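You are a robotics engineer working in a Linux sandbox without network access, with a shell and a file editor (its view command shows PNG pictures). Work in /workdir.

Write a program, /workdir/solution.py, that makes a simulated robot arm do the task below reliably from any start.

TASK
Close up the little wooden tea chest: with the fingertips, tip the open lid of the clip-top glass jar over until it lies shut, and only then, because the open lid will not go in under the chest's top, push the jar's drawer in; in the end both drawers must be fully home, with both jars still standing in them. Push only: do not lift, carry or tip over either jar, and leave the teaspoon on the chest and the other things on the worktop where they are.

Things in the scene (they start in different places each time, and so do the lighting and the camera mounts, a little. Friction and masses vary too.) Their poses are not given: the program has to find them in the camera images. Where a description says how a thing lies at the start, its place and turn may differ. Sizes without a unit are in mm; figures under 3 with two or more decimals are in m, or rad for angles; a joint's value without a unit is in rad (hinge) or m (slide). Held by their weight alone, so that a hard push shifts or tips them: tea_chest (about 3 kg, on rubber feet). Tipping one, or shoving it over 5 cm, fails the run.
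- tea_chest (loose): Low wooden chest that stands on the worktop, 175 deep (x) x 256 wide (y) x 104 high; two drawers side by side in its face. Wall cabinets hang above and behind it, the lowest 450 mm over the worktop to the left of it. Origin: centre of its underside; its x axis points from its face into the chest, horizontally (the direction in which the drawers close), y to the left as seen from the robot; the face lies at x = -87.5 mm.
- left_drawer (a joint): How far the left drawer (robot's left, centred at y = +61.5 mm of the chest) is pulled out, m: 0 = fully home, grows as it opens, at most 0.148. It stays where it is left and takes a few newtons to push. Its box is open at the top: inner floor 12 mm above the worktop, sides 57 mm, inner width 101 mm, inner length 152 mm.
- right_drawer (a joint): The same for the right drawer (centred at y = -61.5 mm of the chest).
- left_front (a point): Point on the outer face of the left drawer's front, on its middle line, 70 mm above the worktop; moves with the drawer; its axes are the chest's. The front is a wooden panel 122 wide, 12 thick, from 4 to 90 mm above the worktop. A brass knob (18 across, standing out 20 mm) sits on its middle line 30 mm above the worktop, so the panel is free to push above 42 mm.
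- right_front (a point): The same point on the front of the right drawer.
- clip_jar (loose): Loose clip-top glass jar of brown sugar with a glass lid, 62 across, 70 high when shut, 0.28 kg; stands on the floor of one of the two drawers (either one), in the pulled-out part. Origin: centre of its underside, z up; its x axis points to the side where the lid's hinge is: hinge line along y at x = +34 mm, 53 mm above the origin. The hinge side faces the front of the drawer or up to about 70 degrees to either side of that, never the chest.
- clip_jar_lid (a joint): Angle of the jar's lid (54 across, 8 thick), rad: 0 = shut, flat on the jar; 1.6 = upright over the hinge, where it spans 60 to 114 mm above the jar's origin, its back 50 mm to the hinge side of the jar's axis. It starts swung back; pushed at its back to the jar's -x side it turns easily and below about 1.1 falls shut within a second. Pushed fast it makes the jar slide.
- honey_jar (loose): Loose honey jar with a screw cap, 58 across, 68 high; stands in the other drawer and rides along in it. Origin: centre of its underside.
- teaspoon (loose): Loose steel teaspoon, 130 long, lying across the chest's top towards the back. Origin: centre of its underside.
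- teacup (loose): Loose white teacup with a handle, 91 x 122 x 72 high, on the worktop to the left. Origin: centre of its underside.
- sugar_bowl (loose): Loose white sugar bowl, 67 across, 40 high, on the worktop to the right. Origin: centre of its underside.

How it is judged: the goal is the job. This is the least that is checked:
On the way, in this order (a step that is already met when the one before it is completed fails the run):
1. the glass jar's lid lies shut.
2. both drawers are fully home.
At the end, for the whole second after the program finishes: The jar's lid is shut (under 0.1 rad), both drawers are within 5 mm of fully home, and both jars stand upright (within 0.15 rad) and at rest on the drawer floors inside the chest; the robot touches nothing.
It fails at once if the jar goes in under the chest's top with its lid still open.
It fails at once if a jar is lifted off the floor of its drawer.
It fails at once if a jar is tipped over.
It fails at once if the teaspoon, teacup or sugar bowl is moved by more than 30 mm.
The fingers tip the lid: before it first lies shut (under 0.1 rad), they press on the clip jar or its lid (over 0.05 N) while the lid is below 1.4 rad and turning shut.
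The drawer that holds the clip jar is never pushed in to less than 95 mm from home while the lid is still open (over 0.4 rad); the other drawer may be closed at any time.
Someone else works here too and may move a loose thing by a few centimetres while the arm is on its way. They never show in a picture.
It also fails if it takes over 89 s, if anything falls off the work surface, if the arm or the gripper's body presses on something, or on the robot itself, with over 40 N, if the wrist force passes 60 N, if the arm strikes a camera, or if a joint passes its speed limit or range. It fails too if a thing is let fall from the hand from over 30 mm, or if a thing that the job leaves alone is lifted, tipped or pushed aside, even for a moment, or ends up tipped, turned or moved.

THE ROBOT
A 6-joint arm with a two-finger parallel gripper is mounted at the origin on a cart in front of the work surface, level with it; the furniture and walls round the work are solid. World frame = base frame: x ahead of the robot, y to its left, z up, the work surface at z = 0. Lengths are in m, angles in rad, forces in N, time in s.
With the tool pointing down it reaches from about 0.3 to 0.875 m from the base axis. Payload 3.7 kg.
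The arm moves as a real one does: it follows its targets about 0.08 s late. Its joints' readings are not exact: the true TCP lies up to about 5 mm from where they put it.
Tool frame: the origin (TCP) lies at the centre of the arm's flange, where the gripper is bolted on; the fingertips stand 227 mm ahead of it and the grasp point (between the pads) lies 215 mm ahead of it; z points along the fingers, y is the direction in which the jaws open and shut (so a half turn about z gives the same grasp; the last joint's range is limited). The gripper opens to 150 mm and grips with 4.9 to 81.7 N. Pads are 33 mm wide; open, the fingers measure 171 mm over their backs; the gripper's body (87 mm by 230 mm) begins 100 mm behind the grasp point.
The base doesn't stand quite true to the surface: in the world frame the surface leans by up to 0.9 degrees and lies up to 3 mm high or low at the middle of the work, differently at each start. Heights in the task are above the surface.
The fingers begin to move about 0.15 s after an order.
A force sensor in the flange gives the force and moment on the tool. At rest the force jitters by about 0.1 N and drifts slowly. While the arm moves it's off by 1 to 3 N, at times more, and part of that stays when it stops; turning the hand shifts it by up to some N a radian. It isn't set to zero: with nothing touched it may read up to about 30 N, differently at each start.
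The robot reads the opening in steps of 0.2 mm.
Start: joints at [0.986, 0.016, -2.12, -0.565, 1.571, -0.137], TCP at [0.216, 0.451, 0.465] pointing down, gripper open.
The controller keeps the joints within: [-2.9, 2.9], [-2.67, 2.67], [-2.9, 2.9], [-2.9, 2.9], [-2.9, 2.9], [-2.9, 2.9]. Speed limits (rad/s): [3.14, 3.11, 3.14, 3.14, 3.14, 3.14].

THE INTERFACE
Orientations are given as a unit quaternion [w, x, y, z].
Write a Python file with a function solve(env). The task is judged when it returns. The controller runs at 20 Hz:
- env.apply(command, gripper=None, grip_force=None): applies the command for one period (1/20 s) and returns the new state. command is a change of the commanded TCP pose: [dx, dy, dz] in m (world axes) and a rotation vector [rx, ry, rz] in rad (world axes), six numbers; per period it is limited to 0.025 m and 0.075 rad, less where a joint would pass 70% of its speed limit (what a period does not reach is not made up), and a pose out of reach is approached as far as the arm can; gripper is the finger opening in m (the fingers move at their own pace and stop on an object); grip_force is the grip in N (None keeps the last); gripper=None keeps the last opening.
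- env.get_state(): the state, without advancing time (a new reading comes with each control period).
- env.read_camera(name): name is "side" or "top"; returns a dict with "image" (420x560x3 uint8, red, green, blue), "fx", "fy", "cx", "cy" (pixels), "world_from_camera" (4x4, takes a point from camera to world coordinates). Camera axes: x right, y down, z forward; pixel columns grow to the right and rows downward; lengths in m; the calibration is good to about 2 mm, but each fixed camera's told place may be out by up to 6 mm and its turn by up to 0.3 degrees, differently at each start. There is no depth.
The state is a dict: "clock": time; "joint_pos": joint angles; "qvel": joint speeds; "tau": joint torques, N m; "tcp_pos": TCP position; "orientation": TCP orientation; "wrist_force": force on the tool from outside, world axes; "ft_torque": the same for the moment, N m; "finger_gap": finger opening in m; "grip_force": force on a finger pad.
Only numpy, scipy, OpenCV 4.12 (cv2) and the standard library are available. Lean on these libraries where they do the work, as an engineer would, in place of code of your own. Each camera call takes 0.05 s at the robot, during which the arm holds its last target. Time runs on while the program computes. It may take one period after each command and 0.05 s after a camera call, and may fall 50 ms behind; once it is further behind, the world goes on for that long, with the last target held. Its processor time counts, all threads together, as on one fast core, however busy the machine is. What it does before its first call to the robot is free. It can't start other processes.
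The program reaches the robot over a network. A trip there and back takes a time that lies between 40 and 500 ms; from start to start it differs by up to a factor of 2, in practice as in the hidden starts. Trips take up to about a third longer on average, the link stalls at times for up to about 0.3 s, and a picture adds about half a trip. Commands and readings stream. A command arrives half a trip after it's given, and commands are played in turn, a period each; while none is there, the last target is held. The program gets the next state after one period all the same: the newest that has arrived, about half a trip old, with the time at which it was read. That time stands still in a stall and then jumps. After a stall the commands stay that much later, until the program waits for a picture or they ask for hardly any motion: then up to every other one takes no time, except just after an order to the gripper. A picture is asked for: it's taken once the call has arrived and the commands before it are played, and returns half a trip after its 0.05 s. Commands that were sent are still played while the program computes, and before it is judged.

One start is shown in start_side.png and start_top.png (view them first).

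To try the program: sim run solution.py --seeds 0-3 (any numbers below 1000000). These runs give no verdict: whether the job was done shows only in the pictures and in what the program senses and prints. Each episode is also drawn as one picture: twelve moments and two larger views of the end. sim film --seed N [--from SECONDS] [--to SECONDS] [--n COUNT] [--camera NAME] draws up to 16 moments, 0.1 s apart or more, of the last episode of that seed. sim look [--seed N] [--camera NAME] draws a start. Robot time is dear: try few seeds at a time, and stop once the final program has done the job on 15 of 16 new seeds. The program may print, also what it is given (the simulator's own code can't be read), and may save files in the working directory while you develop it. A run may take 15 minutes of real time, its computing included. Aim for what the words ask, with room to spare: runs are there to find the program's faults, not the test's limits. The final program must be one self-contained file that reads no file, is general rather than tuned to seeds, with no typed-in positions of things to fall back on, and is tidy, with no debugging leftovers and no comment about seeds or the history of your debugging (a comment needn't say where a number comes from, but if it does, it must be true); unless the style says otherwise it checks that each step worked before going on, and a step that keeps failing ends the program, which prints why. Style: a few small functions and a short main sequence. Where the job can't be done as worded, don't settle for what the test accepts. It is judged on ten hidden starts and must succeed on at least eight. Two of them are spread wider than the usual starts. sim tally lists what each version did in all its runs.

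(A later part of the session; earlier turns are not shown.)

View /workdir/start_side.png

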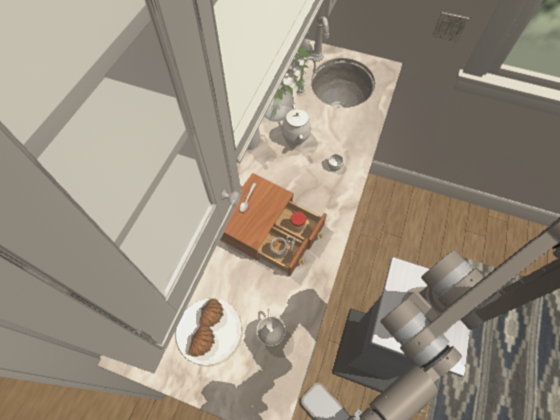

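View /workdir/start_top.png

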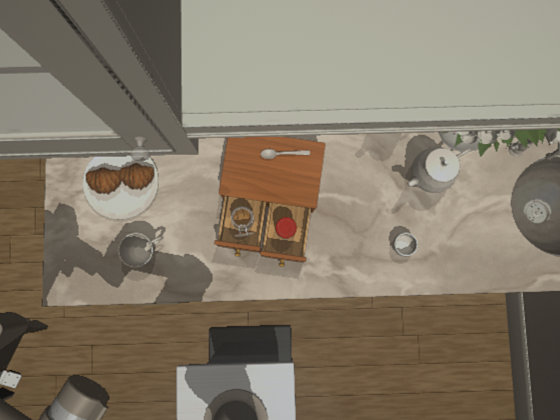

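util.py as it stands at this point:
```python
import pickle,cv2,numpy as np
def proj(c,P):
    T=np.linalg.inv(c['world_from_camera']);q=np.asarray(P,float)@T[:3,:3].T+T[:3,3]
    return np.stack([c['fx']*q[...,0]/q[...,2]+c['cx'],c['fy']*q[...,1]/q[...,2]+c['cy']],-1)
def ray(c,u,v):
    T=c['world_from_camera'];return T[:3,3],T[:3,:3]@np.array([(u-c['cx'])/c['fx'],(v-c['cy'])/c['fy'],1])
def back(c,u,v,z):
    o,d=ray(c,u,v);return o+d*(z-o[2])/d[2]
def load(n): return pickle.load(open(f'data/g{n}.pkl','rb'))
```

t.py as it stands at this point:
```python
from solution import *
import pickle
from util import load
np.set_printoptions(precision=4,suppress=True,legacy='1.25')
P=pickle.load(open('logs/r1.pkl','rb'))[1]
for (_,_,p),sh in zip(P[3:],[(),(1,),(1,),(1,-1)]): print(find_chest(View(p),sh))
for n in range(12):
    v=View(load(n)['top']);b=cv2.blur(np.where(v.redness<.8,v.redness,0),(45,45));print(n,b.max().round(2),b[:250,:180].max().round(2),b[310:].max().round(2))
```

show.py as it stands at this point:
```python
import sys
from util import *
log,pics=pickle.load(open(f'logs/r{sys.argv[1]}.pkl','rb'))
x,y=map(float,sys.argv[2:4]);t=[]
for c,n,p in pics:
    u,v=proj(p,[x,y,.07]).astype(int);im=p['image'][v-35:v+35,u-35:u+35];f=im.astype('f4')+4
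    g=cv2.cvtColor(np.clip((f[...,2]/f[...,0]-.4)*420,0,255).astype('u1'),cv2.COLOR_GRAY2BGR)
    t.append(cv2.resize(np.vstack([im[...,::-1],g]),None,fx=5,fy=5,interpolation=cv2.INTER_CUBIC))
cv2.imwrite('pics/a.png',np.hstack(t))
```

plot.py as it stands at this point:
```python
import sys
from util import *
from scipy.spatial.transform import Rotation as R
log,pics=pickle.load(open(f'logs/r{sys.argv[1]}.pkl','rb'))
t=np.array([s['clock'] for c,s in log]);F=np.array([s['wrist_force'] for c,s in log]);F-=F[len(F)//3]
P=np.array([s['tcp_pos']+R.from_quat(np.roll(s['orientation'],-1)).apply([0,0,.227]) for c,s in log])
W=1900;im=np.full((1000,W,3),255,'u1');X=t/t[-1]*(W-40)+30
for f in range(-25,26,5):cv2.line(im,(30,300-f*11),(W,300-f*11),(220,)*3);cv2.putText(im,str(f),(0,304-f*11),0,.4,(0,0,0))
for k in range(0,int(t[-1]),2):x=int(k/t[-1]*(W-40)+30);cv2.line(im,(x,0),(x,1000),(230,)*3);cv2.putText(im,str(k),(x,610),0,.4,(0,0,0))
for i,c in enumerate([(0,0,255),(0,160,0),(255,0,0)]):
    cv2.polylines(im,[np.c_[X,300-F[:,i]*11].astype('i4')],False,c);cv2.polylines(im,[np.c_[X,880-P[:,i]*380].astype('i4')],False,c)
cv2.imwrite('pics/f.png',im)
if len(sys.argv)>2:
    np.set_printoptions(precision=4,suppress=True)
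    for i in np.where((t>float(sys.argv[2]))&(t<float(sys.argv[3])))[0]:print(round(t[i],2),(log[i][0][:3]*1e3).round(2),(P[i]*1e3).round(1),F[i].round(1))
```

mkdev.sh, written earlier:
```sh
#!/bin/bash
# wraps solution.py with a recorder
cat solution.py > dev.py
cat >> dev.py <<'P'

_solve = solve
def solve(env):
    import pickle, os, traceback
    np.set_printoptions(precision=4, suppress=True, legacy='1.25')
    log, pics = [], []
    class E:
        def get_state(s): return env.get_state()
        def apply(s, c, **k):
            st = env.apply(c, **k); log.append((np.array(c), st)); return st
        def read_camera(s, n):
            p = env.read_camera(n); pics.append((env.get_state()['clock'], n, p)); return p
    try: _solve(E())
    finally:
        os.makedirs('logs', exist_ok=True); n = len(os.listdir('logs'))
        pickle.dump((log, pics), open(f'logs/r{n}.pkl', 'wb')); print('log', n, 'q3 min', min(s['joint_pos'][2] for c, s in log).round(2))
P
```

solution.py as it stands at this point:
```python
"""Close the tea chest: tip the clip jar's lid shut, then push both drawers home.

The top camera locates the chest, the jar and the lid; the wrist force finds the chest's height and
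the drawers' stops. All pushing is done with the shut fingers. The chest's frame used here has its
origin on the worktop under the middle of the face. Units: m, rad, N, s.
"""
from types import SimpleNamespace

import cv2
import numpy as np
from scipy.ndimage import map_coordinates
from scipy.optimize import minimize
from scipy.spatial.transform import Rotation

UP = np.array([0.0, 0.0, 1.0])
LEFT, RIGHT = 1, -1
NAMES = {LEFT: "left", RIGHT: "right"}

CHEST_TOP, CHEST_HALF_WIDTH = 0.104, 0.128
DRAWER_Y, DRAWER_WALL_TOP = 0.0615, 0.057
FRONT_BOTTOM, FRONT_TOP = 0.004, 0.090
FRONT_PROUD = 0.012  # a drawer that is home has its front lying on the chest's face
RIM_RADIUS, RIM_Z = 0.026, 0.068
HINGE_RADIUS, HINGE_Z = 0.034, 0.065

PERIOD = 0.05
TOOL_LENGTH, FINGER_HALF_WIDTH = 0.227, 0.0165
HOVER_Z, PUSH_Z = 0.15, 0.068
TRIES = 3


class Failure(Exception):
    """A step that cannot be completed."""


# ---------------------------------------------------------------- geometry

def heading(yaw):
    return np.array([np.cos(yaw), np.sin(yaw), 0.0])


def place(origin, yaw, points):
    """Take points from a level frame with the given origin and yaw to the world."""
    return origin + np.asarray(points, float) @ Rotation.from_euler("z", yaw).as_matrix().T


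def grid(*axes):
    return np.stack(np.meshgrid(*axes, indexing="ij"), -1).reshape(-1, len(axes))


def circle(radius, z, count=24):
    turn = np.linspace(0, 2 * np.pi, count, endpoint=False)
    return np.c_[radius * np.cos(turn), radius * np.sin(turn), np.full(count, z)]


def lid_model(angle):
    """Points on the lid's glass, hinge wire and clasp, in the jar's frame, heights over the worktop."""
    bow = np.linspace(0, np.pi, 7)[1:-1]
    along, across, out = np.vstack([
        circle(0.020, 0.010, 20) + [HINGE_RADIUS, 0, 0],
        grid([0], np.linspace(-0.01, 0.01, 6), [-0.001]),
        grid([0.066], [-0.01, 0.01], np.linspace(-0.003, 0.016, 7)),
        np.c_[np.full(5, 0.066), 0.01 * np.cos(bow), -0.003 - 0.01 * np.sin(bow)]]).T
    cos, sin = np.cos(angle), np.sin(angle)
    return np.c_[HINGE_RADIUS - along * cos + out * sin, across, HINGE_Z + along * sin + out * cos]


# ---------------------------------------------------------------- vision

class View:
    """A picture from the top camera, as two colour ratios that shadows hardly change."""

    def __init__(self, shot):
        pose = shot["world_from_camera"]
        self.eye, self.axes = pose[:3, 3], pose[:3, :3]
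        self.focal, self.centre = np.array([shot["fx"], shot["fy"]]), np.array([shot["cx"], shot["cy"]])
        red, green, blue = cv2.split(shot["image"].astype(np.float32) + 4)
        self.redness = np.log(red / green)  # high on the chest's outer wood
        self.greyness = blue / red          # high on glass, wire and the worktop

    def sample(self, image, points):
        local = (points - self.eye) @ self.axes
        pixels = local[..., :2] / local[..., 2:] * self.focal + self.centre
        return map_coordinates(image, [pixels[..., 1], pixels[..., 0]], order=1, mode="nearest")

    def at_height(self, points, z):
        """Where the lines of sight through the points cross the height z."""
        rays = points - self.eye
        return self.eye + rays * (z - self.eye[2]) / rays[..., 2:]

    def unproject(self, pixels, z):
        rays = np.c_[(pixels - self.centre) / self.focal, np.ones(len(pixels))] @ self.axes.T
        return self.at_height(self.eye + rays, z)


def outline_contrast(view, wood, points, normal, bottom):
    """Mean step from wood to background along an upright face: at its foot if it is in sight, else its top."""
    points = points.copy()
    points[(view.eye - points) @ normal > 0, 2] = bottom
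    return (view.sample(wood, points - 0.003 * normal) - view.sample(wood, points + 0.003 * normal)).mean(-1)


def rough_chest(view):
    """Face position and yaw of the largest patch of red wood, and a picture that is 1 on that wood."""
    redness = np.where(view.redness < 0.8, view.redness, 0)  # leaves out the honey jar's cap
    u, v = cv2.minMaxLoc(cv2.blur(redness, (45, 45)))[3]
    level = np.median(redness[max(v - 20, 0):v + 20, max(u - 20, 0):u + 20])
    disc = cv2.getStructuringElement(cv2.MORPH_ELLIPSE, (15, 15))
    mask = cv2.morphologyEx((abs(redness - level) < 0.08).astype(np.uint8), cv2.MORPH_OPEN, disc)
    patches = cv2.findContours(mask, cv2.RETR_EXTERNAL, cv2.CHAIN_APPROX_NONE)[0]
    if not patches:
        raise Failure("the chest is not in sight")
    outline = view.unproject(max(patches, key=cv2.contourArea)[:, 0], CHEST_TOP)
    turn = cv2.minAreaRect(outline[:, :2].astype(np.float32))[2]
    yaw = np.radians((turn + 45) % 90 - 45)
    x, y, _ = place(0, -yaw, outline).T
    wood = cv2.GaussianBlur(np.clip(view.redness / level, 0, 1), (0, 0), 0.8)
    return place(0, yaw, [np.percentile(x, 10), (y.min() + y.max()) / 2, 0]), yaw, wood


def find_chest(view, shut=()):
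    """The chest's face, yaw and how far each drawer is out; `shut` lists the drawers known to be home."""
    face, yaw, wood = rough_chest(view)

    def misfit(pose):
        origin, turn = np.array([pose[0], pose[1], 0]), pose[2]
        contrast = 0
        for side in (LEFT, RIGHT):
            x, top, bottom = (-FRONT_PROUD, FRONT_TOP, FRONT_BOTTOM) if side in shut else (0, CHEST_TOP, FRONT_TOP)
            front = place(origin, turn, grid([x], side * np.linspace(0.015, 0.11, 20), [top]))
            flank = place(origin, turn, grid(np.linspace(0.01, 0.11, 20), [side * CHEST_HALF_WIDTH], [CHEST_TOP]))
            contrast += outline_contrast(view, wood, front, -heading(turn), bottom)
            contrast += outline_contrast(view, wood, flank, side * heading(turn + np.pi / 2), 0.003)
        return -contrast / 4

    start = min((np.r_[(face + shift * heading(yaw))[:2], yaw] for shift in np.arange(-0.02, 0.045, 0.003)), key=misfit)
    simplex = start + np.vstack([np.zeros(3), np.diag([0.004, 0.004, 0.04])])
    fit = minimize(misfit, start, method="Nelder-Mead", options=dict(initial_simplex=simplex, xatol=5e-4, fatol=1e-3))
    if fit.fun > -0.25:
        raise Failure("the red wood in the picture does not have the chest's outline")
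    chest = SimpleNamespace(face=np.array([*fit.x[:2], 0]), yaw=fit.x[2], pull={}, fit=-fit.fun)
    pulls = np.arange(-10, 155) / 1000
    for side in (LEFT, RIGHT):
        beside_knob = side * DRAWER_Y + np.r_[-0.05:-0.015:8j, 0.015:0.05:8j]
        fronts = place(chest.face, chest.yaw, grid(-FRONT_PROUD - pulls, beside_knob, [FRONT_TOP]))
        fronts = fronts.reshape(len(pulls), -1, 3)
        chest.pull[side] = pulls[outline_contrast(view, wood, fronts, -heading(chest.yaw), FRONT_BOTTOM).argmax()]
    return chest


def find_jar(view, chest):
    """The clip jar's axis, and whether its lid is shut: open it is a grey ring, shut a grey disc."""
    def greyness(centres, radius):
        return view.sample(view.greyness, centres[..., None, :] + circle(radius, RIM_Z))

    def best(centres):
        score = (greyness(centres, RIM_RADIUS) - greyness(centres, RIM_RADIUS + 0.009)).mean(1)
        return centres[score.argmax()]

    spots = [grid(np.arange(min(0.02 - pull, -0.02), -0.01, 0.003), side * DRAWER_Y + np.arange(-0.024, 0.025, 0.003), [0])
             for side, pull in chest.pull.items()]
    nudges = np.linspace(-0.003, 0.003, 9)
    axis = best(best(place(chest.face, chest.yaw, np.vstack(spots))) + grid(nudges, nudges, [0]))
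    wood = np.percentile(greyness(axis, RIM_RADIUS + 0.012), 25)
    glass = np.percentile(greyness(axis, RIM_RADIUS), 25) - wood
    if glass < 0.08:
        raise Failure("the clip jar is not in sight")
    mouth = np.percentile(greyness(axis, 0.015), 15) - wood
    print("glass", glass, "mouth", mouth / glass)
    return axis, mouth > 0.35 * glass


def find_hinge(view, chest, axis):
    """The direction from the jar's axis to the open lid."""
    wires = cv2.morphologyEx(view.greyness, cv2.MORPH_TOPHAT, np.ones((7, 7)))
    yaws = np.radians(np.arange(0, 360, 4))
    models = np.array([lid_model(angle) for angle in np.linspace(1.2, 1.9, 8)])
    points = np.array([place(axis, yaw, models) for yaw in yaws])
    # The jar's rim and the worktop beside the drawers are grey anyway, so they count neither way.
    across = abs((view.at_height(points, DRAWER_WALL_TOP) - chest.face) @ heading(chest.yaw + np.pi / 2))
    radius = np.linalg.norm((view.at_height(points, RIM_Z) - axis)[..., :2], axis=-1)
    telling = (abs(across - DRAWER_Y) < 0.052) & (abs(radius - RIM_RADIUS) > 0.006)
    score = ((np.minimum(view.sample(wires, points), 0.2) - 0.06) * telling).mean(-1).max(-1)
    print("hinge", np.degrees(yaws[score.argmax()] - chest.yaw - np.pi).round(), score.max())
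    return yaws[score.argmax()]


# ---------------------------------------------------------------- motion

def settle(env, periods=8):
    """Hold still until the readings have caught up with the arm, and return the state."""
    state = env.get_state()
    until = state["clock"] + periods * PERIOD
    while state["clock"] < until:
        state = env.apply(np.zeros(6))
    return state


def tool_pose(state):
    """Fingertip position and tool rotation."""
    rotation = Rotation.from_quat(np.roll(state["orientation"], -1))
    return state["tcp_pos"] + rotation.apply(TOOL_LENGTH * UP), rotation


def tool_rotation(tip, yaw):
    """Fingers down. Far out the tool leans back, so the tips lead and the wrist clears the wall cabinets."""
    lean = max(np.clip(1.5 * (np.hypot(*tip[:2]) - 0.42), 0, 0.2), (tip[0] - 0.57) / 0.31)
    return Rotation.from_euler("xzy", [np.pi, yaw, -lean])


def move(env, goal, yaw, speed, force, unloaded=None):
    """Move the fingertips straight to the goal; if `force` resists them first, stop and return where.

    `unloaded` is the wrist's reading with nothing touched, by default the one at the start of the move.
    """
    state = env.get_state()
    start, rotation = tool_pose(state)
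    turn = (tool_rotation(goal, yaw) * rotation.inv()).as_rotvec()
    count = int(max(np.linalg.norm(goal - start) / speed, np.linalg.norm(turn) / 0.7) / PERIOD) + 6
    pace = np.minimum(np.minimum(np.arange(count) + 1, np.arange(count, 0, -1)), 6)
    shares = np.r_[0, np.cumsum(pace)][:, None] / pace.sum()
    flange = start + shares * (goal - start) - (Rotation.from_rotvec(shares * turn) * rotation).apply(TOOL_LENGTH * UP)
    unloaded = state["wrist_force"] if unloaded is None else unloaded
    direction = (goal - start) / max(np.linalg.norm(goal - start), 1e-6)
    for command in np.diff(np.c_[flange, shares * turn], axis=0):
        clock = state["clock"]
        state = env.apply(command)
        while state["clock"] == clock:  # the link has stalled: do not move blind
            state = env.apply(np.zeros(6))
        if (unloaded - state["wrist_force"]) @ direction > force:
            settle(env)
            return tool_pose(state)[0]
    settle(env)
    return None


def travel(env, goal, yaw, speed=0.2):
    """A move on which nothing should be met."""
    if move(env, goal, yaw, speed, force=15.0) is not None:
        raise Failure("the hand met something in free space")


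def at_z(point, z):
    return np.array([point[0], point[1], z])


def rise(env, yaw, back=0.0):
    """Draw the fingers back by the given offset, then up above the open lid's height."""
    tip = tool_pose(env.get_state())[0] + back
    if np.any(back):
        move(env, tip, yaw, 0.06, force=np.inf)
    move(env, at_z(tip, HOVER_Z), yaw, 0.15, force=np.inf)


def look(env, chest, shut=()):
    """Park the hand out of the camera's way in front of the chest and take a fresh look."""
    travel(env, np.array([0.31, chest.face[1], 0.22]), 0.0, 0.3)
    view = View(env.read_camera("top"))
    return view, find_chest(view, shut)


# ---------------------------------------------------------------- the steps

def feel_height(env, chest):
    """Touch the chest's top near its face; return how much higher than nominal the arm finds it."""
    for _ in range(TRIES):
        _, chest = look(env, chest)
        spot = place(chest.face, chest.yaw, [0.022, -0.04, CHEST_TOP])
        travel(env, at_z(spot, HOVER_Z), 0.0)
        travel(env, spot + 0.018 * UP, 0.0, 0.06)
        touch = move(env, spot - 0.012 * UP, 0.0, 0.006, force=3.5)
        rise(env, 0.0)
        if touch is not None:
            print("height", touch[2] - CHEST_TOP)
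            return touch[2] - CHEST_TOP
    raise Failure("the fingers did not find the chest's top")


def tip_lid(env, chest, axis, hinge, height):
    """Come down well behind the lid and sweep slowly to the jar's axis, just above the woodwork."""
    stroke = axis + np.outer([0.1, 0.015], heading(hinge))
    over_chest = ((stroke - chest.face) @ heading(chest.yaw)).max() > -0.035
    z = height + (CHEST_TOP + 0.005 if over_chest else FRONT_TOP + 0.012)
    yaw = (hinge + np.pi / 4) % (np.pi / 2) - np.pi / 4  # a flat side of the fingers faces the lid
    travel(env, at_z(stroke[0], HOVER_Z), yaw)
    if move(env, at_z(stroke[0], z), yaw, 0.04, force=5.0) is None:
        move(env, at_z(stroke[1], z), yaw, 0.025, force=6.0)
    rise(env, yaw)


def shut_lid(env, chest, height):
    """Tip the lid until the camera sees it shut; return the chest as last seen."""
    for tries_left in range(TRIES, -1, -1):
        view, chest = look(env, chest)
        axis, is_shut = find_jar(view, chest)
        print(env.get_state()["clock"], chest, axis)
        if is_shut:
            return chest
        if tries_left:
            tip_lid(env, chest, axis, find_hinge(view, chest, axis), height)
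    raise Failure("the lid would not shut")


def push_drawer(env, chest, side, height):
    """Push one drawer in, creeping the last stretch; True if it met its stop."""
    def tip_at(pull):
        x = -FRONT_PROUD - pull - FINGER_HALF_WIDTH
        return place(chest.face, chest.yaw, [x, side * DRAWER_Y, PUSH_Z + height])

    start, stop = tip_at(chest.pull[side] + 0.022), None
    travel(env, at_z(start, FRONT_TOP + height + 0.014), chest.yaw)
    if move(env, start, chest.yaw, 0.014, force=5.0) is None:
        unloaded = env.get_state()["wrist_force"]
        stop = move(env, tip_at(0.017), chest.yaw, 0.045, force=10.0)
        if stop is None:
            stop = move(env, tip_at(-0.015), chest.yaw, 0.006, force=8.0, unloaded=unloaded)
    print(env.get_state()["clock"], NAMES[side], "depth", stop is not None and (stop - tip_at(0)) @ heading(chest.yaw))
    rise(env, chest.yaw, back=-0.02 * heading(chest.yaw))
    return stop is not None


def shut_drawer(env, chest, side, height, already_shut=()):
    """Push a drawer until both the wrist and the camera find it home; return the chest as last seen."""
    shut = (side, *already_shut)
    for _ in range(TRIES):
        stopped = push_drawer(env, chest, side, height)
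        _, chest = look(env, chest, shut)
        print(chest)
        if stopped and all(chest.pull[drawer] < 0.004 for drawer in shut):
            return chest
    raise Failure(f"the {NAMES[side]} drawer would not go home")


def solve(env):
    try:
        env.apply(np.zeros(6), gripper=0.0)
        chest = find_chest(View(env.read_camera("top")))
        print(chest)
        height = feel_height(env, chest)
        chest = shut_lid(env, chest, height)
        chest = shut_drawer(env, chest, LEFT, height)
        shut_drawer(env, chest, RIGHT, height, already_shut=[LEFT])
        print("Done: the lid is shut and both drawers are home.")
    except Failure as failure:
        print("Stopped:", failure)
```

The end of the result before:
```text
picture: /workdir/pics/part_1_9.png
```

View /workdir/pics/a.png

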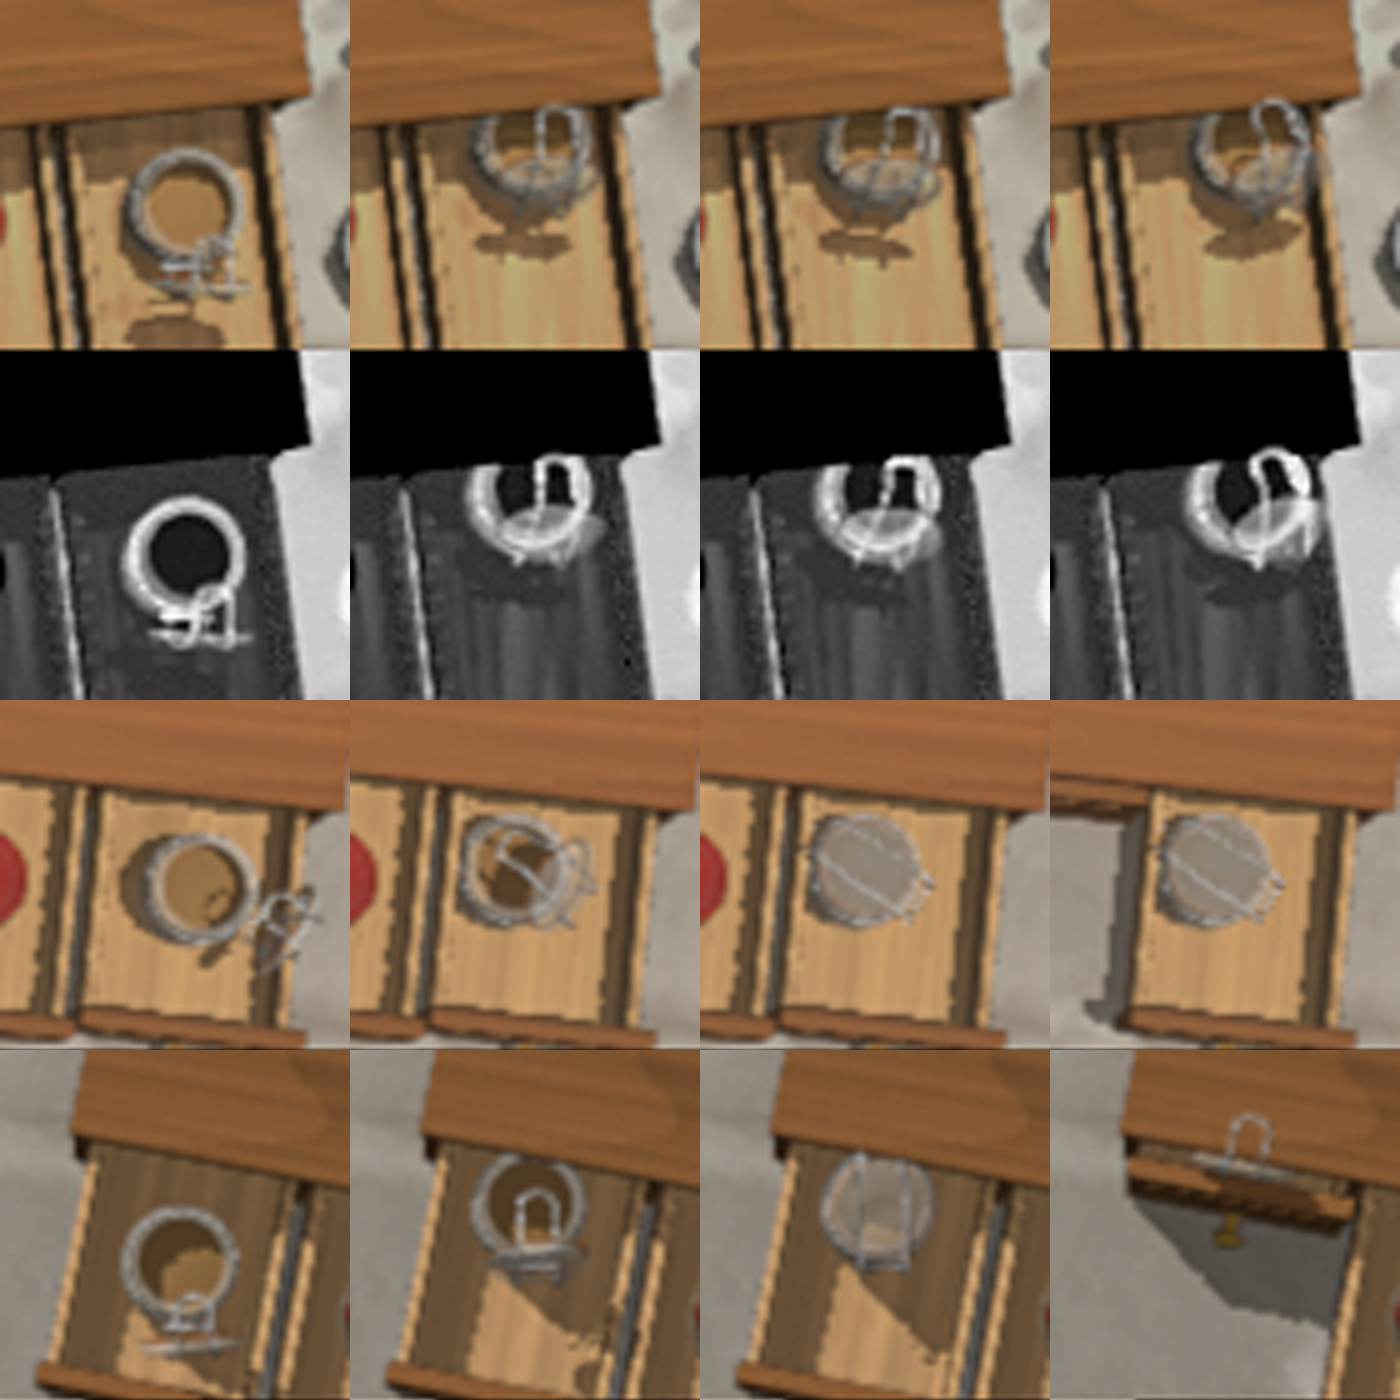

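```bash
cd /workdir; cat > t.py <<'E'
import solution as S, pickle, io, contextlib
from solution import *
from util import load
src=open('solution.py').read()
shots=[(f'g{n}',load(n)['top']) for n in range(12)]
for r,ks in((2,(3,4,5)),(3,(3,)),(4,(3,))):
    P=pickle.load(open(f'logs/r{r}.pkl','rb'))[1];shots+=[(f'r{r}.{k}',P[k][2]) for k in ks]
pre=[]
for nm,p in shots:
    v=View(p);c=find_chest(v)
    with contextlib.redirect_stdout(io.StringIO()): a,_=find_jar(v,c)
    pre.append((nm,v,c,a))
for k,off in((7,.06),(13,.06),(17,.07),(21,.08)):
    g={};exec(src.replace('np.ones((7, 7))',f'np.ones(({k},{k}))').replace('- 0.06) * telling',f'- {off}) * telling').replace('1.2, 1.9, 8','1.1, 1.9, 9').replace('    print("hinge"','    far=abs((yaws-yaws[score.argmax()]+np.pi)%(2*np.pi)-np.pi)>.6;print(int(np.degrees(yaws[score.argmax()] - chest.yaw - np.pi)),"%d/%d"%(score.max()*1e3,score[far].max()*1e3),end=" | ")#'),g)
    print(k,end=': ')
    for nm,v,c,a in pre: g['find_hinge'](v,c,a)
    print()
print([(nm,round(float((a-c.face)@heading(c.yaw)),3)) for nm,v,c,a in pre])
P=pickle.load(open('logs/r4.pkl','rb'))[1];v=View(P[4][2]);c=find_chest(v);a,_=find_jar(v,c);print((a-c.face)@heading(c.yaw))
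E
python3 t.py
```

```text
7: 63 102/19 | -66 107/23 | 169 98/13 | -53 111/3 | 5 72/18 | 69 76/11 | -49 109/13 | -45 87/19 | -2 75/24 | -6 117/38 | 68 68/20 | 14 120/11 | 89 32/30 | -90 34/27 | -78 45/25 | 80 10/10 | 22 69/14 | 
13: 63 115/32 | -66 114/29 | 169 104/27 | -53 114/19 | 1 111/43 | 73 87/86 | -49 115/24 | -45 110/35 | -2 107/89 | -6 118/45 | 68 80/27 | 14 122/22 | 9 75/69 | -14 68/66 | 9 77/74 | 76 98/60 | 18 106/35 | 
17: 63 107/37 | -66 105/29 | 169 105/28 | -53 106/36 | 1 103/36 | 181 93/86 | -49 108/38 | -45 102/32 | -2 103/99 | -6 111/51 | 68 73/19 | 14 114/24 | 9 69/63 | -14 62/59 | 9 72/67 | 76 90/52 | 18 99/29 | 
21: 63 99/32 | -66 98/30 | 169 103/25 | -53 101/31 | 1 96/29 | 9 101/84 | -49 101/38 | -45 94/28 | -2 100/93 | -6 103/54 | 68 68/22 | 14 105/23 | 9 62/57 | -14 58/52 | 21 65/59 | 76 83/44 | 18 91/21 | 
[('g0', -0.05), ('g1', -0.047), ('g2', -0.075), ('g3', -0.05), ('g4', -0.047), ('g5', -0.049), ('g6', -0.053), ('g7', -0.042), ('g8', -0.043), ('g9', -0.05), ('g10', -0.047), ('g11', -0.054), ('r2.3', -0.018), ('r2.4', -0.02), ('r2.5', -0.019), ('r3.3', -0.039), ('r4.3', -0.025)]
glass 0.30397093 mouth 0.7877507
-0.02512268030402306
```

```bash
cd /workdir; cat > edit.py <<'E'
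s=open('solution.py').read()
def rep(a,b):
    global s
    assert s.count(a)==1,a
    s=s.replace(a,b)
rep('mouth > 0.35 * glass','mouth > 0.6 * glass')
rep('''def find_hinge(view, chest, axis):
    """The direction from the jar's axis to the open lid."""''','''def find_hinge(view, chest, axis, last_seen):
    """The direction from the jar's axis to the open lid; `last_seen` stands if the lid is hard to make out."""''')
rep('''    return yaws[score.argmax()]
''','''    if score.max() < 0.055 and last_seen is not None:
        return last_seen
    if score.max() < 0.03:
        raise Failure("the jar's lid is not in sight")
    return yaws[score.argmax()]
''')
rep('DRAWER_Y, DRAWER_WALL_TOP = 0.0615, 0.057','DRAWER_Y, DRAWER_WALL_TOP, DRAWER_TRAVEL = 0.0615, 0.057, 0.148')
rep('HINGE_RADIUS, HINGE_Z = 0.034, 0.065','HINGE_RADIUS, HINGE_Z = 0.034, 0.065\nLID_ROOM = 0.034  # with the jar\'s axis nearer the face than this, the falling lid can lodge on the chest')
a=s.index('def rise');b=s.index('def look')
s=s[:a]+'''def back_off(env, offset, yaw):
    """Leave a contact by moving the fingertips by the offset."""
    move(env, tool_pose(env.get_state())[0] + offset, yaw, 0.12, force=np.inf)


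'''+s[b:]
rep('rise(env, 0.0)','back_off(env, 0.045 * UP, 0.0)')
a=s.index('def tip_lid');b=s.index('def push_drawer')
s=s[:a]+'''def tip_lid(env, axis, hinge, height):
    """Come down behind the lid and push near its top edge, slowly enough for the jar to stay put."""
    behind, over = (at_z(axis + reach * heading(hinge), CHEST_TOP + height + 0.006) for reach in (0.092, 0.022))
    yaw = (hinge + np.pi / 4) % (np.pi / 2) - np.pi / 4  # a flat side of the fingers faces the lid
    travel(env, at_z(behind, HOVER_Z), yaw)
    if move(env, behind, yaw, 0.04, force=4.0) is None:
        move(env, over, yaw, 0.008, force=5.0)
    back_off(env, 0.04 * UP + 0.005 * heading(hinge), yaw)


def ease_out(env, chest, side, height):
    """Push a drawer further out from inside the outer corner of its front, to give the lid room."""
    start, end = (place(chest.face, chest.yaw, [FINGER_HALF_WIDTH - pull, side * 0.117, FRONT_TOP + height - 0.012])
                  for pull in (chest.pull[side] - 0.014, DRAWER_TRAVEL))
    travel(env, at_z(start, HOVER_Z), chest.yaw)
    if move(env, start, chest.yaw, 0.04, force=4.0) is None:
        move(env, end, chest.yaw, 0.012, force=8.0)
    back_off(env, 0.06 * UP + 0.01 * heading(chest.yaw), chest.yaw)


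def shut_lid(env, chest, height):
    """Tip the lid until the camera sees it shut and clear of the chest; return the chest as last seen."""
    hinge = None
    for tries_left in range(TRIES, -1, -1):
        view, chest = look(env, chest)
        axis, covered = find_jar(view, chest)
        x, y, _ = place(0, -chest.yaw, axis - chest.face)
        side = LEFT if y > 0 else RIGHT
        print(env.get_state()["clock"], chest, "JAR", np.array([x, y]))
        if covered and x < -LID_ROOM:
            return chest
        if not tries_left:
            raise Failure("the lid would not shut")
        if x < -LID_ROOM:
            hinge = find_hinge(view, chest, axis, hinge)
            tip_lid(env, axis, hinge, height)
        elif chest.pull[side] < DRAWER_TRAVEL - 0.005:
            ease_out(env, chest, side, height)
        else:
            raise Failure("the jar stands too near the chest for its lid to fall shut")


'''+s[b:]
rep('rise(env, chest.yaw, back=-0.02 * heading(chest.yaw))','back_off(env, 0.02 * (UP - heading(chest.yaw)), chest.yaw)')
open('solution.py','w').write(s)
E
python3 edit.py; ./mkdev.sh; sim run dev.py --seeds 9; sim run dev.py --seeds 11
```

```text
seed 9: ran (71.92 s, 0.07 s of it while the program computed)
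  peaks (forces smoothed over 0.04 s; joint_speed as a share of its limit): {'wrist_N': 19.43, 'joint_speed': 0.36}
  printed:
    namespace(face=array([ 0.539 , -0.3014,  0.    ]), yaw=0.10561120255414608, pull={1: 0.131, -1: 0.134}, fit=0.45899561047554016)
    height 0.0014969205459869767
    glass 0.2726233 mouth -0.19412115
    13.0667 namespace(face=array([ 0.5392, -0.3014,  0.    ]), yaw=0.10556354352861888, pull={1: 0.131, -1: 0.134}, fit=0.4590943157672882) JAR [-0.0496 -0.0621]
    hinge -6.0 0.11738054
    glass 0.3325811 mouth -0.20275494
    28.0917 namespace(face=array([ 0.5391, -0.3014,  0.    ]), yaw=0.10546947942836289, pull={1: 0.131, -1: 0.134}, fit=0.45821279287338257) JAR [-0.0458 -0.0625]
    hinge -18.0 0.017138941
    glass 0.30684632 mouth 0.91749597
    43.0 namespace(face=array([ 0.5391, -0.3014,  0.    ]), yaw=0.10531040146988567, pull={1: 0.131, -1: 0.134}, fit=0.4587050974369049) JAR [-0.0512 -0.0607]
    54.0 left depth -0.005694404981338745
    namespace(face=array([ 0.5401, -0.3009,  0.    ]), yaw=0.09894061419472693, pull={1: 0.0, -1: 0.135}, fit=0.5355697870254517)
    67.875 right depth -0.004881251324748414
    namespace(face=array([ 0.5409, -0.3014,  0.    ]), yaw=0.10685985304978762, pull={1: 0.0, -1: 0.0}, fit=0.6085313558578491)
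    Done: the lid is shut and both drawers are home.
    log 5 q3 min -2.58
seed 9 drawn, picture: /workdir/pics/film_19_9.png
1 run
seed 11: ran (59.2 s, 0.23 s of it while the program computed)
  peaks (forces smoothed over 0.04 s; joint_speed as a share of its limit): {'wrist_N': 15.32, 'joint_speed': 0.35}
  printed:
    namespace(face=array([ 0.5294, -0.2341,  0.    ]), yaw=-0.18758800377125395, pull={1: 0.117, -1: 0.133}, fit=0.4550154209136963)
    height -0.0008931285074810086
    glass 0.2850867 mouth -0.21735762
    12.9917 namespace(face=array([ 0.5294, -0.2341,  0.    ]), yaw=-0.1872516213291589, pull={1: 0.117, -1: 0.133}, fit=0.4554343819618225) JAR [-0.0536  0.059 ]
    hinge 15.0 0.12052377
    glass 0.2993027 mouth -0.22844195
    28.0083 namespace(face=array([ 0.5294, -0.2341,  0.    ]), yaw=-0.1870880466936228, pull={1: 0.117, -1: 0.133}, fit=0.45436739921569824) JAR [-0.0536  0.059 ]
    hinge 15.0 0.0314815
    glass 0.30093396 mouth -0.21458866
    42.8667 namespace(face=array([ 0.5294, -0.2341,  0.    ]), yaw=-0.18718287516799823, pull={1: 0.117, -1: 0.133}, fit=0.4554325342178345) JAR [-0.0536  0.059 ]
    hinge 11.0 0.031508524
    glass 0.29618877 mouth -0.22141117
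    57.7833 namespace(face=array([ 0.5294, -0.2341,  0.    ]), yaw=-0.18738771179247773, pull={1: 0.117, -1: 0.133}, fit=0.4542025327682495) JAR [-0.0536  0.059 ]
    Stopped: the lid would not shut
    log 6 q3 min -2.54
seed 11 drawn, picture: /workdir/pics/film_20_11.png
1 run
```

```bash
cd /workdir; python3 show.py 5 .5 -.366; cp pics/a.png pics/a1.png; python3 show.py 6 .49 -.166; python3 -c "
import cv2,numpy as np
cv2.imwrite('pics/a.png',np.vstack([cv2.imread(f'pics/{n}.png')[:,700:2100] for n in('a1','a')]))"; sim film --seed 11 --from 17 --to 27 --n 12 --camera side; python3 plot.py 6 24.5 26
```

View /workdir/pics/a.png

```text
picture: /workdir/pics/part_2_11.png
24.54 [ 0.28  0.03 -0.01] [ 460.8 -168.1  109.2] [-0.9 -0.3  0.2]
24.59 [ 0.28  0.03 -0.01] [ 461.2 -168.   109.2] [-0.8 -0.3  0.4]
24.64 [ 0.28  0.03 -0.01] [ 461.6 -168.   109.2] [-1.2 -0.7  0. ]
24.69 [ 0.28  0.03 -0.01] [ 462.  -168.   109.2] [-1.4 -0.8  0.3]
24.74 [ 0.28  0.03 -0.01] [ 462.4 -167.9  109.2] [-1.5 -0.8 -0. ]
24.79 [ 0.28  0.03 -0.01] [ 462.8 -167.9  109.2] [-1.1 -0.9  0.1]
24.84 [ 0.28  0.03 -0.01] [ 463.2 -167.9  109.3] [-1.1 -1.2 -0.1]
24.89 [ 0.28  0.03 -0.01] [ 463.6 -167.9  109.3] [-1.  -0.9 -0.5]
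24.94 [ 0.23  0.02 -0.01] [ 464.  -167.8  109.3] [-0.6 -1.1 -0.9]
24.99 [ 0.18  0.02 -0.01] [ 464.4 -167.8  109.3] [-0.7 -1.  -0.6]
25.04 [ 0.14  0.01 -0.01] [ 464.8 -167.8  109.2] [ 0.2 -1.  -0.6]
25.09 [ 0.09  0.01 -0.  ] [ 465.1 -167.7  109.2] [-0.  -1.3 -0.4]
25.14 [ 0.05  0.   -0.  ] [ 465.4 -167.7  109.2] [-0.3 -1.2 -0.2]
25.19 [0. 0. 0.] [ 465.5 -167.7  109.2] [-0.  -1.6 -0.3]
25.24 [0. 0. 0.] [ 465.7 -167.7  109.2] [-0.4 -1.5 -0.1]
25.29 [0. 0. 0.] [ 465.7 -167.7  109.2] [-0.4 -1.4 -0.5]
25.34 [0. 0. 0.] [ 465.8 -167.7  109.2] [-0.4 -1.4 -0.5]
25.39 [0. 0. 0.] [ 465.8 -167.7  109.2] [-0.4 -1.6 -0.5]
25.44 [0. 0. 0.] [ 465.8 -167.7  109.2] [-0.5 -1.9 -0.4]
25.49 [0. 0. 0.] [ 465.8 -167.7  109.2] [-0.3 -1.4 -0.5]
25.54 [0. 0. 0.] [ 465.8 -167.7  109.2] [-0.5 -1.6 -0.2]
25.59 [-0.08 -0.01  0.96] [ 465.8 -167.7  109.2] [-0.3 -1.6 -0.5]
25.64 [-0.16 -0.02  1.91] [ 465.8 -167.7  109.2] [-0.2 -1.4 -0.5]
25.69 [-0.24 -0.03  2.87] [ 465.8 -167.7  109.3] [-0.3 -1.4 -0.3]
25.74 [-0.32 -0.04  3.83] [ 465.6 -167.6  109.6] [-0.5 -1.2 -0. ]
25.79 [-0.4  -0.05  4.78] [ 465.  -167.3  110.8] [-0.2 -0.8 -0.3]
25.84 [-0.49 -0.05  5.74] [ 464.5 -167.   113.4] [-0.1 -0.9 -0.9]
25.89 [-0.49 -0.05  5.74] [ 464.2 -166.8  117.3] [-0.3 -0.5 -0.6]
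25.94 [-0.4  -0.05  4.78] [ 463.8 -166.7  122.3] [ 0.5 -0.3 -0.2]
25.99 [-0.32 -0.04  3.83] [ 463.4 -166.8  128. ] [-0.6 -1.4 -0.3]
```

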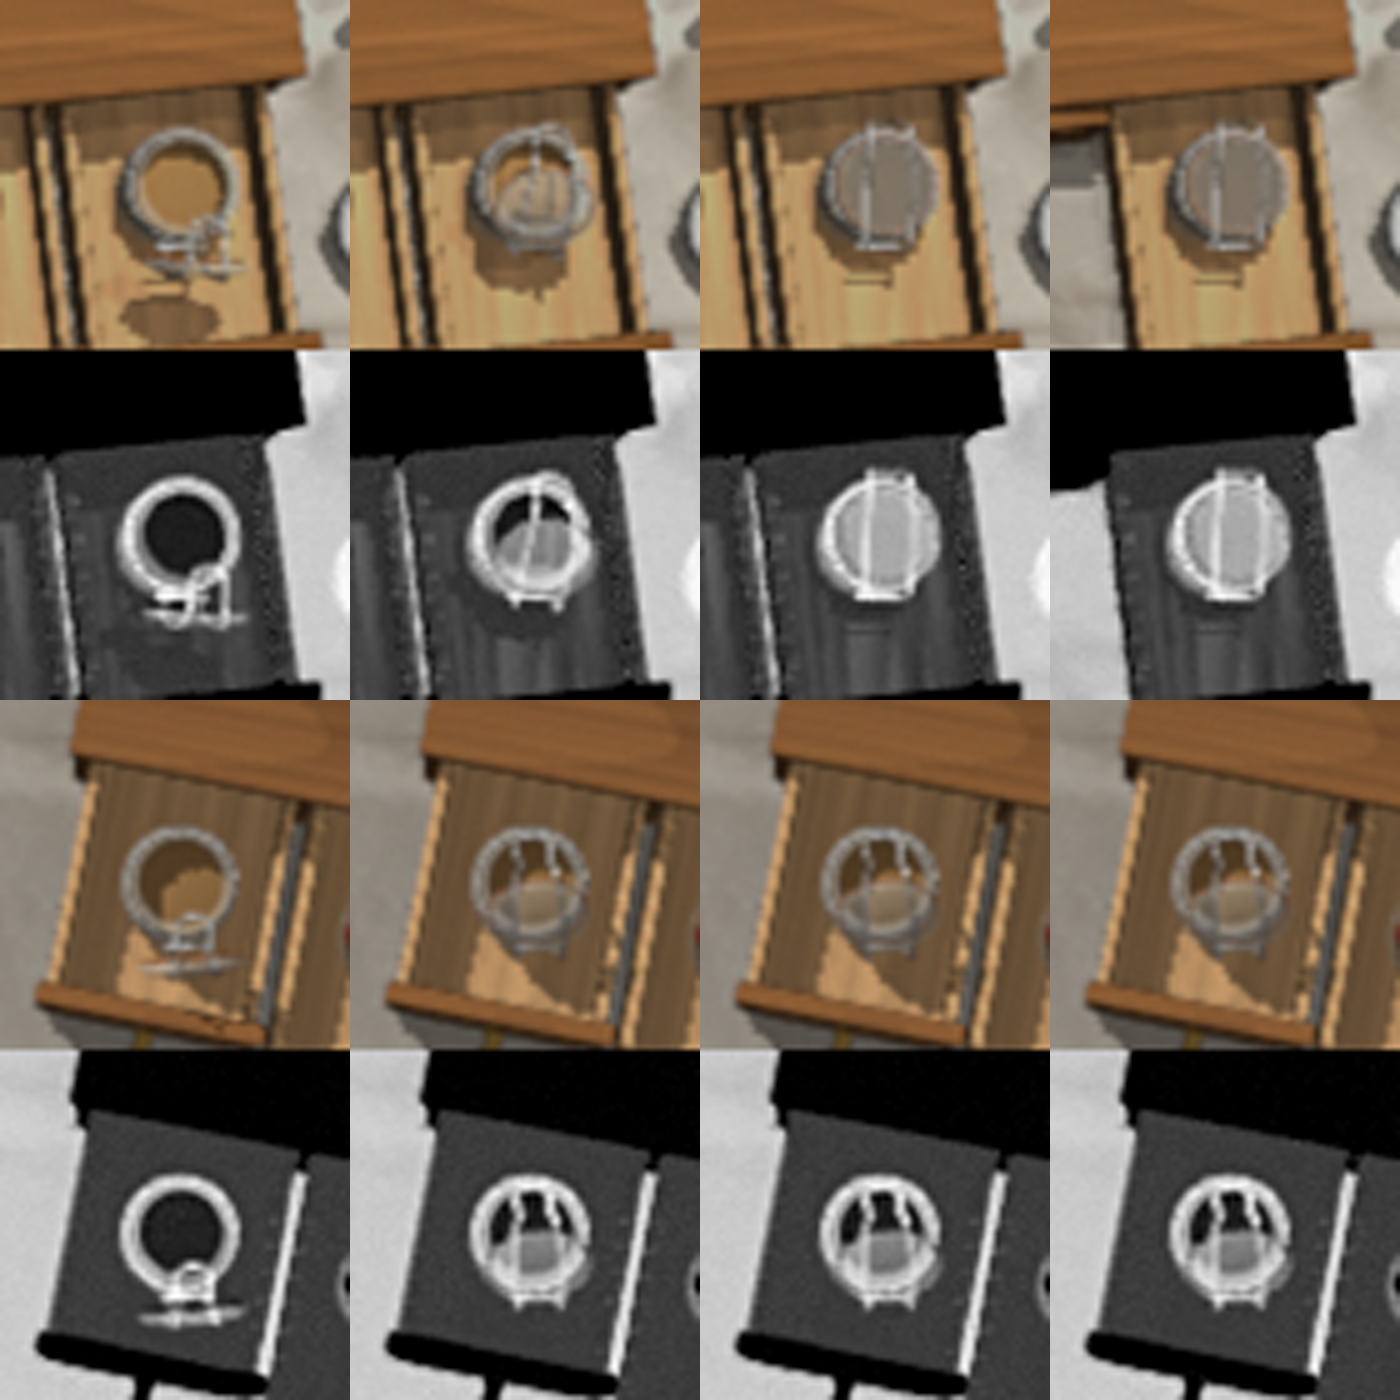

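```bash
cd /workdir; cat > edit.py <<'E'
s=open('solution.py').read()
def rep(a,b):
    global s
    assert s.count(a)==1,a
    s=s.replace(a,b)
a=s.index('def tip_lid');b=s.index('def ease_out')
s=s[:a]+'''def tip_lid(env, axis, hinge, height):
    """Push the lid near its top edge, slowly enough for the jar to stay put, then follow it most of the way down."""
    behind, tipped = (at_z(axis + reach * heading(hinge), CHEST_TOP + height + 0.006) for reach in (0.092, 0.028))
    yaw = (hinge + np.pi / 4) % (np.pi / 2) - np.pi / 4  # a flat side of the fingers faces the lid
    travel(env, at_z(behind, HOVER_Z), yaw)
    for goal, speed in ((behind, 0.04), (tipped, 0.008), (at_z(axis, JAR_TOP + height + 0.008), 0.012)):
        if move(env, goal, yaw, speed, force=4.5) is not None:
            break
    back_off(env, 0.055 * UP + 0.005 * heading(hinge), yaw)


'''+s[b:]
rep('RIM_RADIUS, RIM_Z = 0.026, 0.068','RIM_RADIUS, RIM_Z, JAR_TOP = 0.026, 0.068, 0.082')
open('solution.py','w').write(s)
E
python3 edit.py; cat > t.py <<'E'
import pickle
from solution import *
src=open('solution.py').read()
L=[(0,3,'shut'),(1,3,'shut'),(3,4,'shut'),(5,4,'shut'),(4,4,'lodged'),(5,3,'half'),(6,3,'half'),(3,3,'1.2')]
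for rad,pc in((.015,15),(.018,10),(.018,5),(.020,10)):
    g={};exec(src.replace('greyness(axis, 0.015), 15',f'greyness(axis, {rad}), {pc}').replace('print("glass", glass, "mouth", mouth / glass)','print("%.2f"%(mouth/glass),end=" ")'),g)
    print(rad,pc,end=': ')
    for r,k,nm in L:
        v=View(pickle.load(open(f'logs/r{r}.pkl','rb'))[1][k][2]);print(nm,end=' ');g['find_jar'](v,find_chest(v))
    print()
E
python3 t.py; ./mkdev.sh; sim run dev.py --seeds 11; sim run dev.py --seeds 7-8
```

```text
0.015 15: shut 0.93 shut 1.01 shut 0.95 shut 0.92 lodged 0.79 half -0.20 half -0.23 1.2 -0.20 
0.018 10: shut 0.87 shut 0.94 shut 0.90 shut 0.84 lodged 0.81 half -0.19 half -0.26 1.2 -0.16 
0.018 5: shut 0.86 shut 0.94 shut 0.88 shut 0.82 lodged 0.78 half -0.25 half -0.27 1.2 -0.20 
0.02 10: shut 0.79 shut 0.86 shut 0.82 shut 0.75 lodged 0.87 half 0.09 half -0.23 1.2 0.10 
seed 11: ran (63.63 s, 0.07 s of it while the program computed)
  peaks (forces smoothed over 0.04 s; joint_speed as a share of its limit): {'wrist_N': 21.44, 'joint_speed': 0.4}
  printed:
    namespace(face=array([ 0.5294, -0.2341,  0.    ]), yaw=-0.18758800377125395, pull={1: 0.117, -1: 0.133}, fit=0.4550154209136963)
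    height -0.0008931285074810086
    glass 0.2850867 mouth -0.21735762
    12.9917 namespace(face=array([ 0.5294, -0.2341,  0.    ]), yaw=-0.1872516213291589, pull={1: 0.117, -1: 0.133}, fit=0.4554343819618225) JAR [-0.0536  0.059 ]
    hinge 15.0 0.12052377
    glass 0.27252036 mouth 1.0133073
    30.8583 namespace(face=array([ 0.5293, -0.2341,  0.    ]), yaw=-0.18717958697525888, pull={1: 0.117, -1: 0.133}, fit=0.45499736070632935) JAR [-0.0559  0.0591]
    43.9583 left depth 0.007675167529886633
    namespace(face=array([ 0.5307, -0.2336,  0.    ]), yaw=-0.1991488205741222, pull={1: 0.0, -1: 0.134}, fit=0.5210264325141907)
    59.7667 right depth 0.007705486457889272
    namespace(face=array([ 0.5317, -0.2345,  0.    ]), yaw=-0.1868137355771642, pull={1: 0.0, -1: 0.0}, fit=0.5954654216766357)
    Done: the lid is shut and both drawers are home.
    log 7 q3 min -2.66
seed 11 drawn, picture: /workdir/pics/film_21_11.png
1 run
seed 7: ran (61.4 s, 0.07 s of it while the program computed)
  peaks (forces smoothed over 0.04 s; joint_speed as a share of its limit): {'wrist_N': 19.36, 'joint_speed': 0.42}
  printed:
    namespace(face=array([ 0.5402, -0.1861,  0.    ]), yaw=-0.10972971767125081, pull={1: 0.119, -1: 0.131}, fit=0.4783100187778473)
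    height 0.00110704969774085
    glass 0.31188536 mouth -0.18373798
    12.9667 namespace(face=array([ 0.5402, -0.1861,  0.    ]), yaw=-0.1086513253116735, pull={1: 0.119, -1: 0.131}, fit=0.47798871994018555) JAR [-0.042  -0.0585]
    hinge -46.0 0.085850105
    glass 0.32631463 mouth 1.0027303
    31.525 namespace(face=array([ 0.5401, -0.1861,  0.    ]), yaw=-0.10982079756122695, pull={1: 0.119, -1: 0.131}, fit=0.4765270948410034) JAR [-0.0436 -0.0579]
    43.125 left depth -0.0012603081509284446
    namespace(face=array([ 0.5426, -0.1851,  0.    ]), yaw=-0.12930863929585884, pull={1: -0.001, -1: 0.132}, fit=0.5236466526985168)
    57.4833 right depth -0.0016728657850280761
    namespace(face=array([ 0.5444, -0.1867,  0.    ]), yaw=-0.10683591883073043, pull={1: 0.0, -1: 0.0}, fit=0.6071987152099609)
    Done: the lid is shut and both drawers are home.
    log 8 q3 min -2.69
seed 8: ran (63.89 s, 0.06 s of it while the program computed)
  peaks (forces smoothed over 0.04 s; joint_speed as a share of its limit): {'wrist_N': 21.85, 'joint_speed': 0.41}
  printed:
    namespace(face=array([ 0.5754, -0.1629,  0.    ]), yaw=0.11394316918753104, pull={1: 0.123, -1: 0.113}, fit=0.4880903661251068)
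    height 0.0004758118525309968
    glass 0.27835917 mouth -0.48047352
    13.175 namespace(face=array([ 0.5754, -0.1629,  0.    ]), yaw=0.11376904034227542, pull={1: 0.123, -1: 0.113}, fit=0.48823806643486023) JAR [-0.0429 -0.0629]
    hinge -3.0 0.074916095
    glass 0.27100813 mouth 0.97632843
    31.45 namespace(face=array([ 0.5754, -0.1629,  0.    ]), yaw=0.11387870953968221, pull={1: 0.123, -1: 0.113}, fit=0.48786187171936035) JAR [-0.0457 -0.0614]
    44.9 left depth 0.00995137347021606
    namespace(face=array([ 0.5851, -0.1609,  0.    ]), yaw=0.10091089783820723, pull={1: 0.0, -1: 0.122}, fit=0.5189722180366516)
    59.8167 right depth 0.0018312922695706499
    namespace(face=array([ 0.5864, -0.1616,  0.    ]), yaw=0.1135265860510081, pull={1: 0.0, -1: 0.0}, fit=0.5875462889671326)
    Done: the lid is shut and both drawers are home.
    log 9 q3 min -2.62
seed 7 drawn, picture: /workdir/pics/film_23_7.png
seed 8 drawn, picture: /workdir/pics/film_23_8.png
2 run
```

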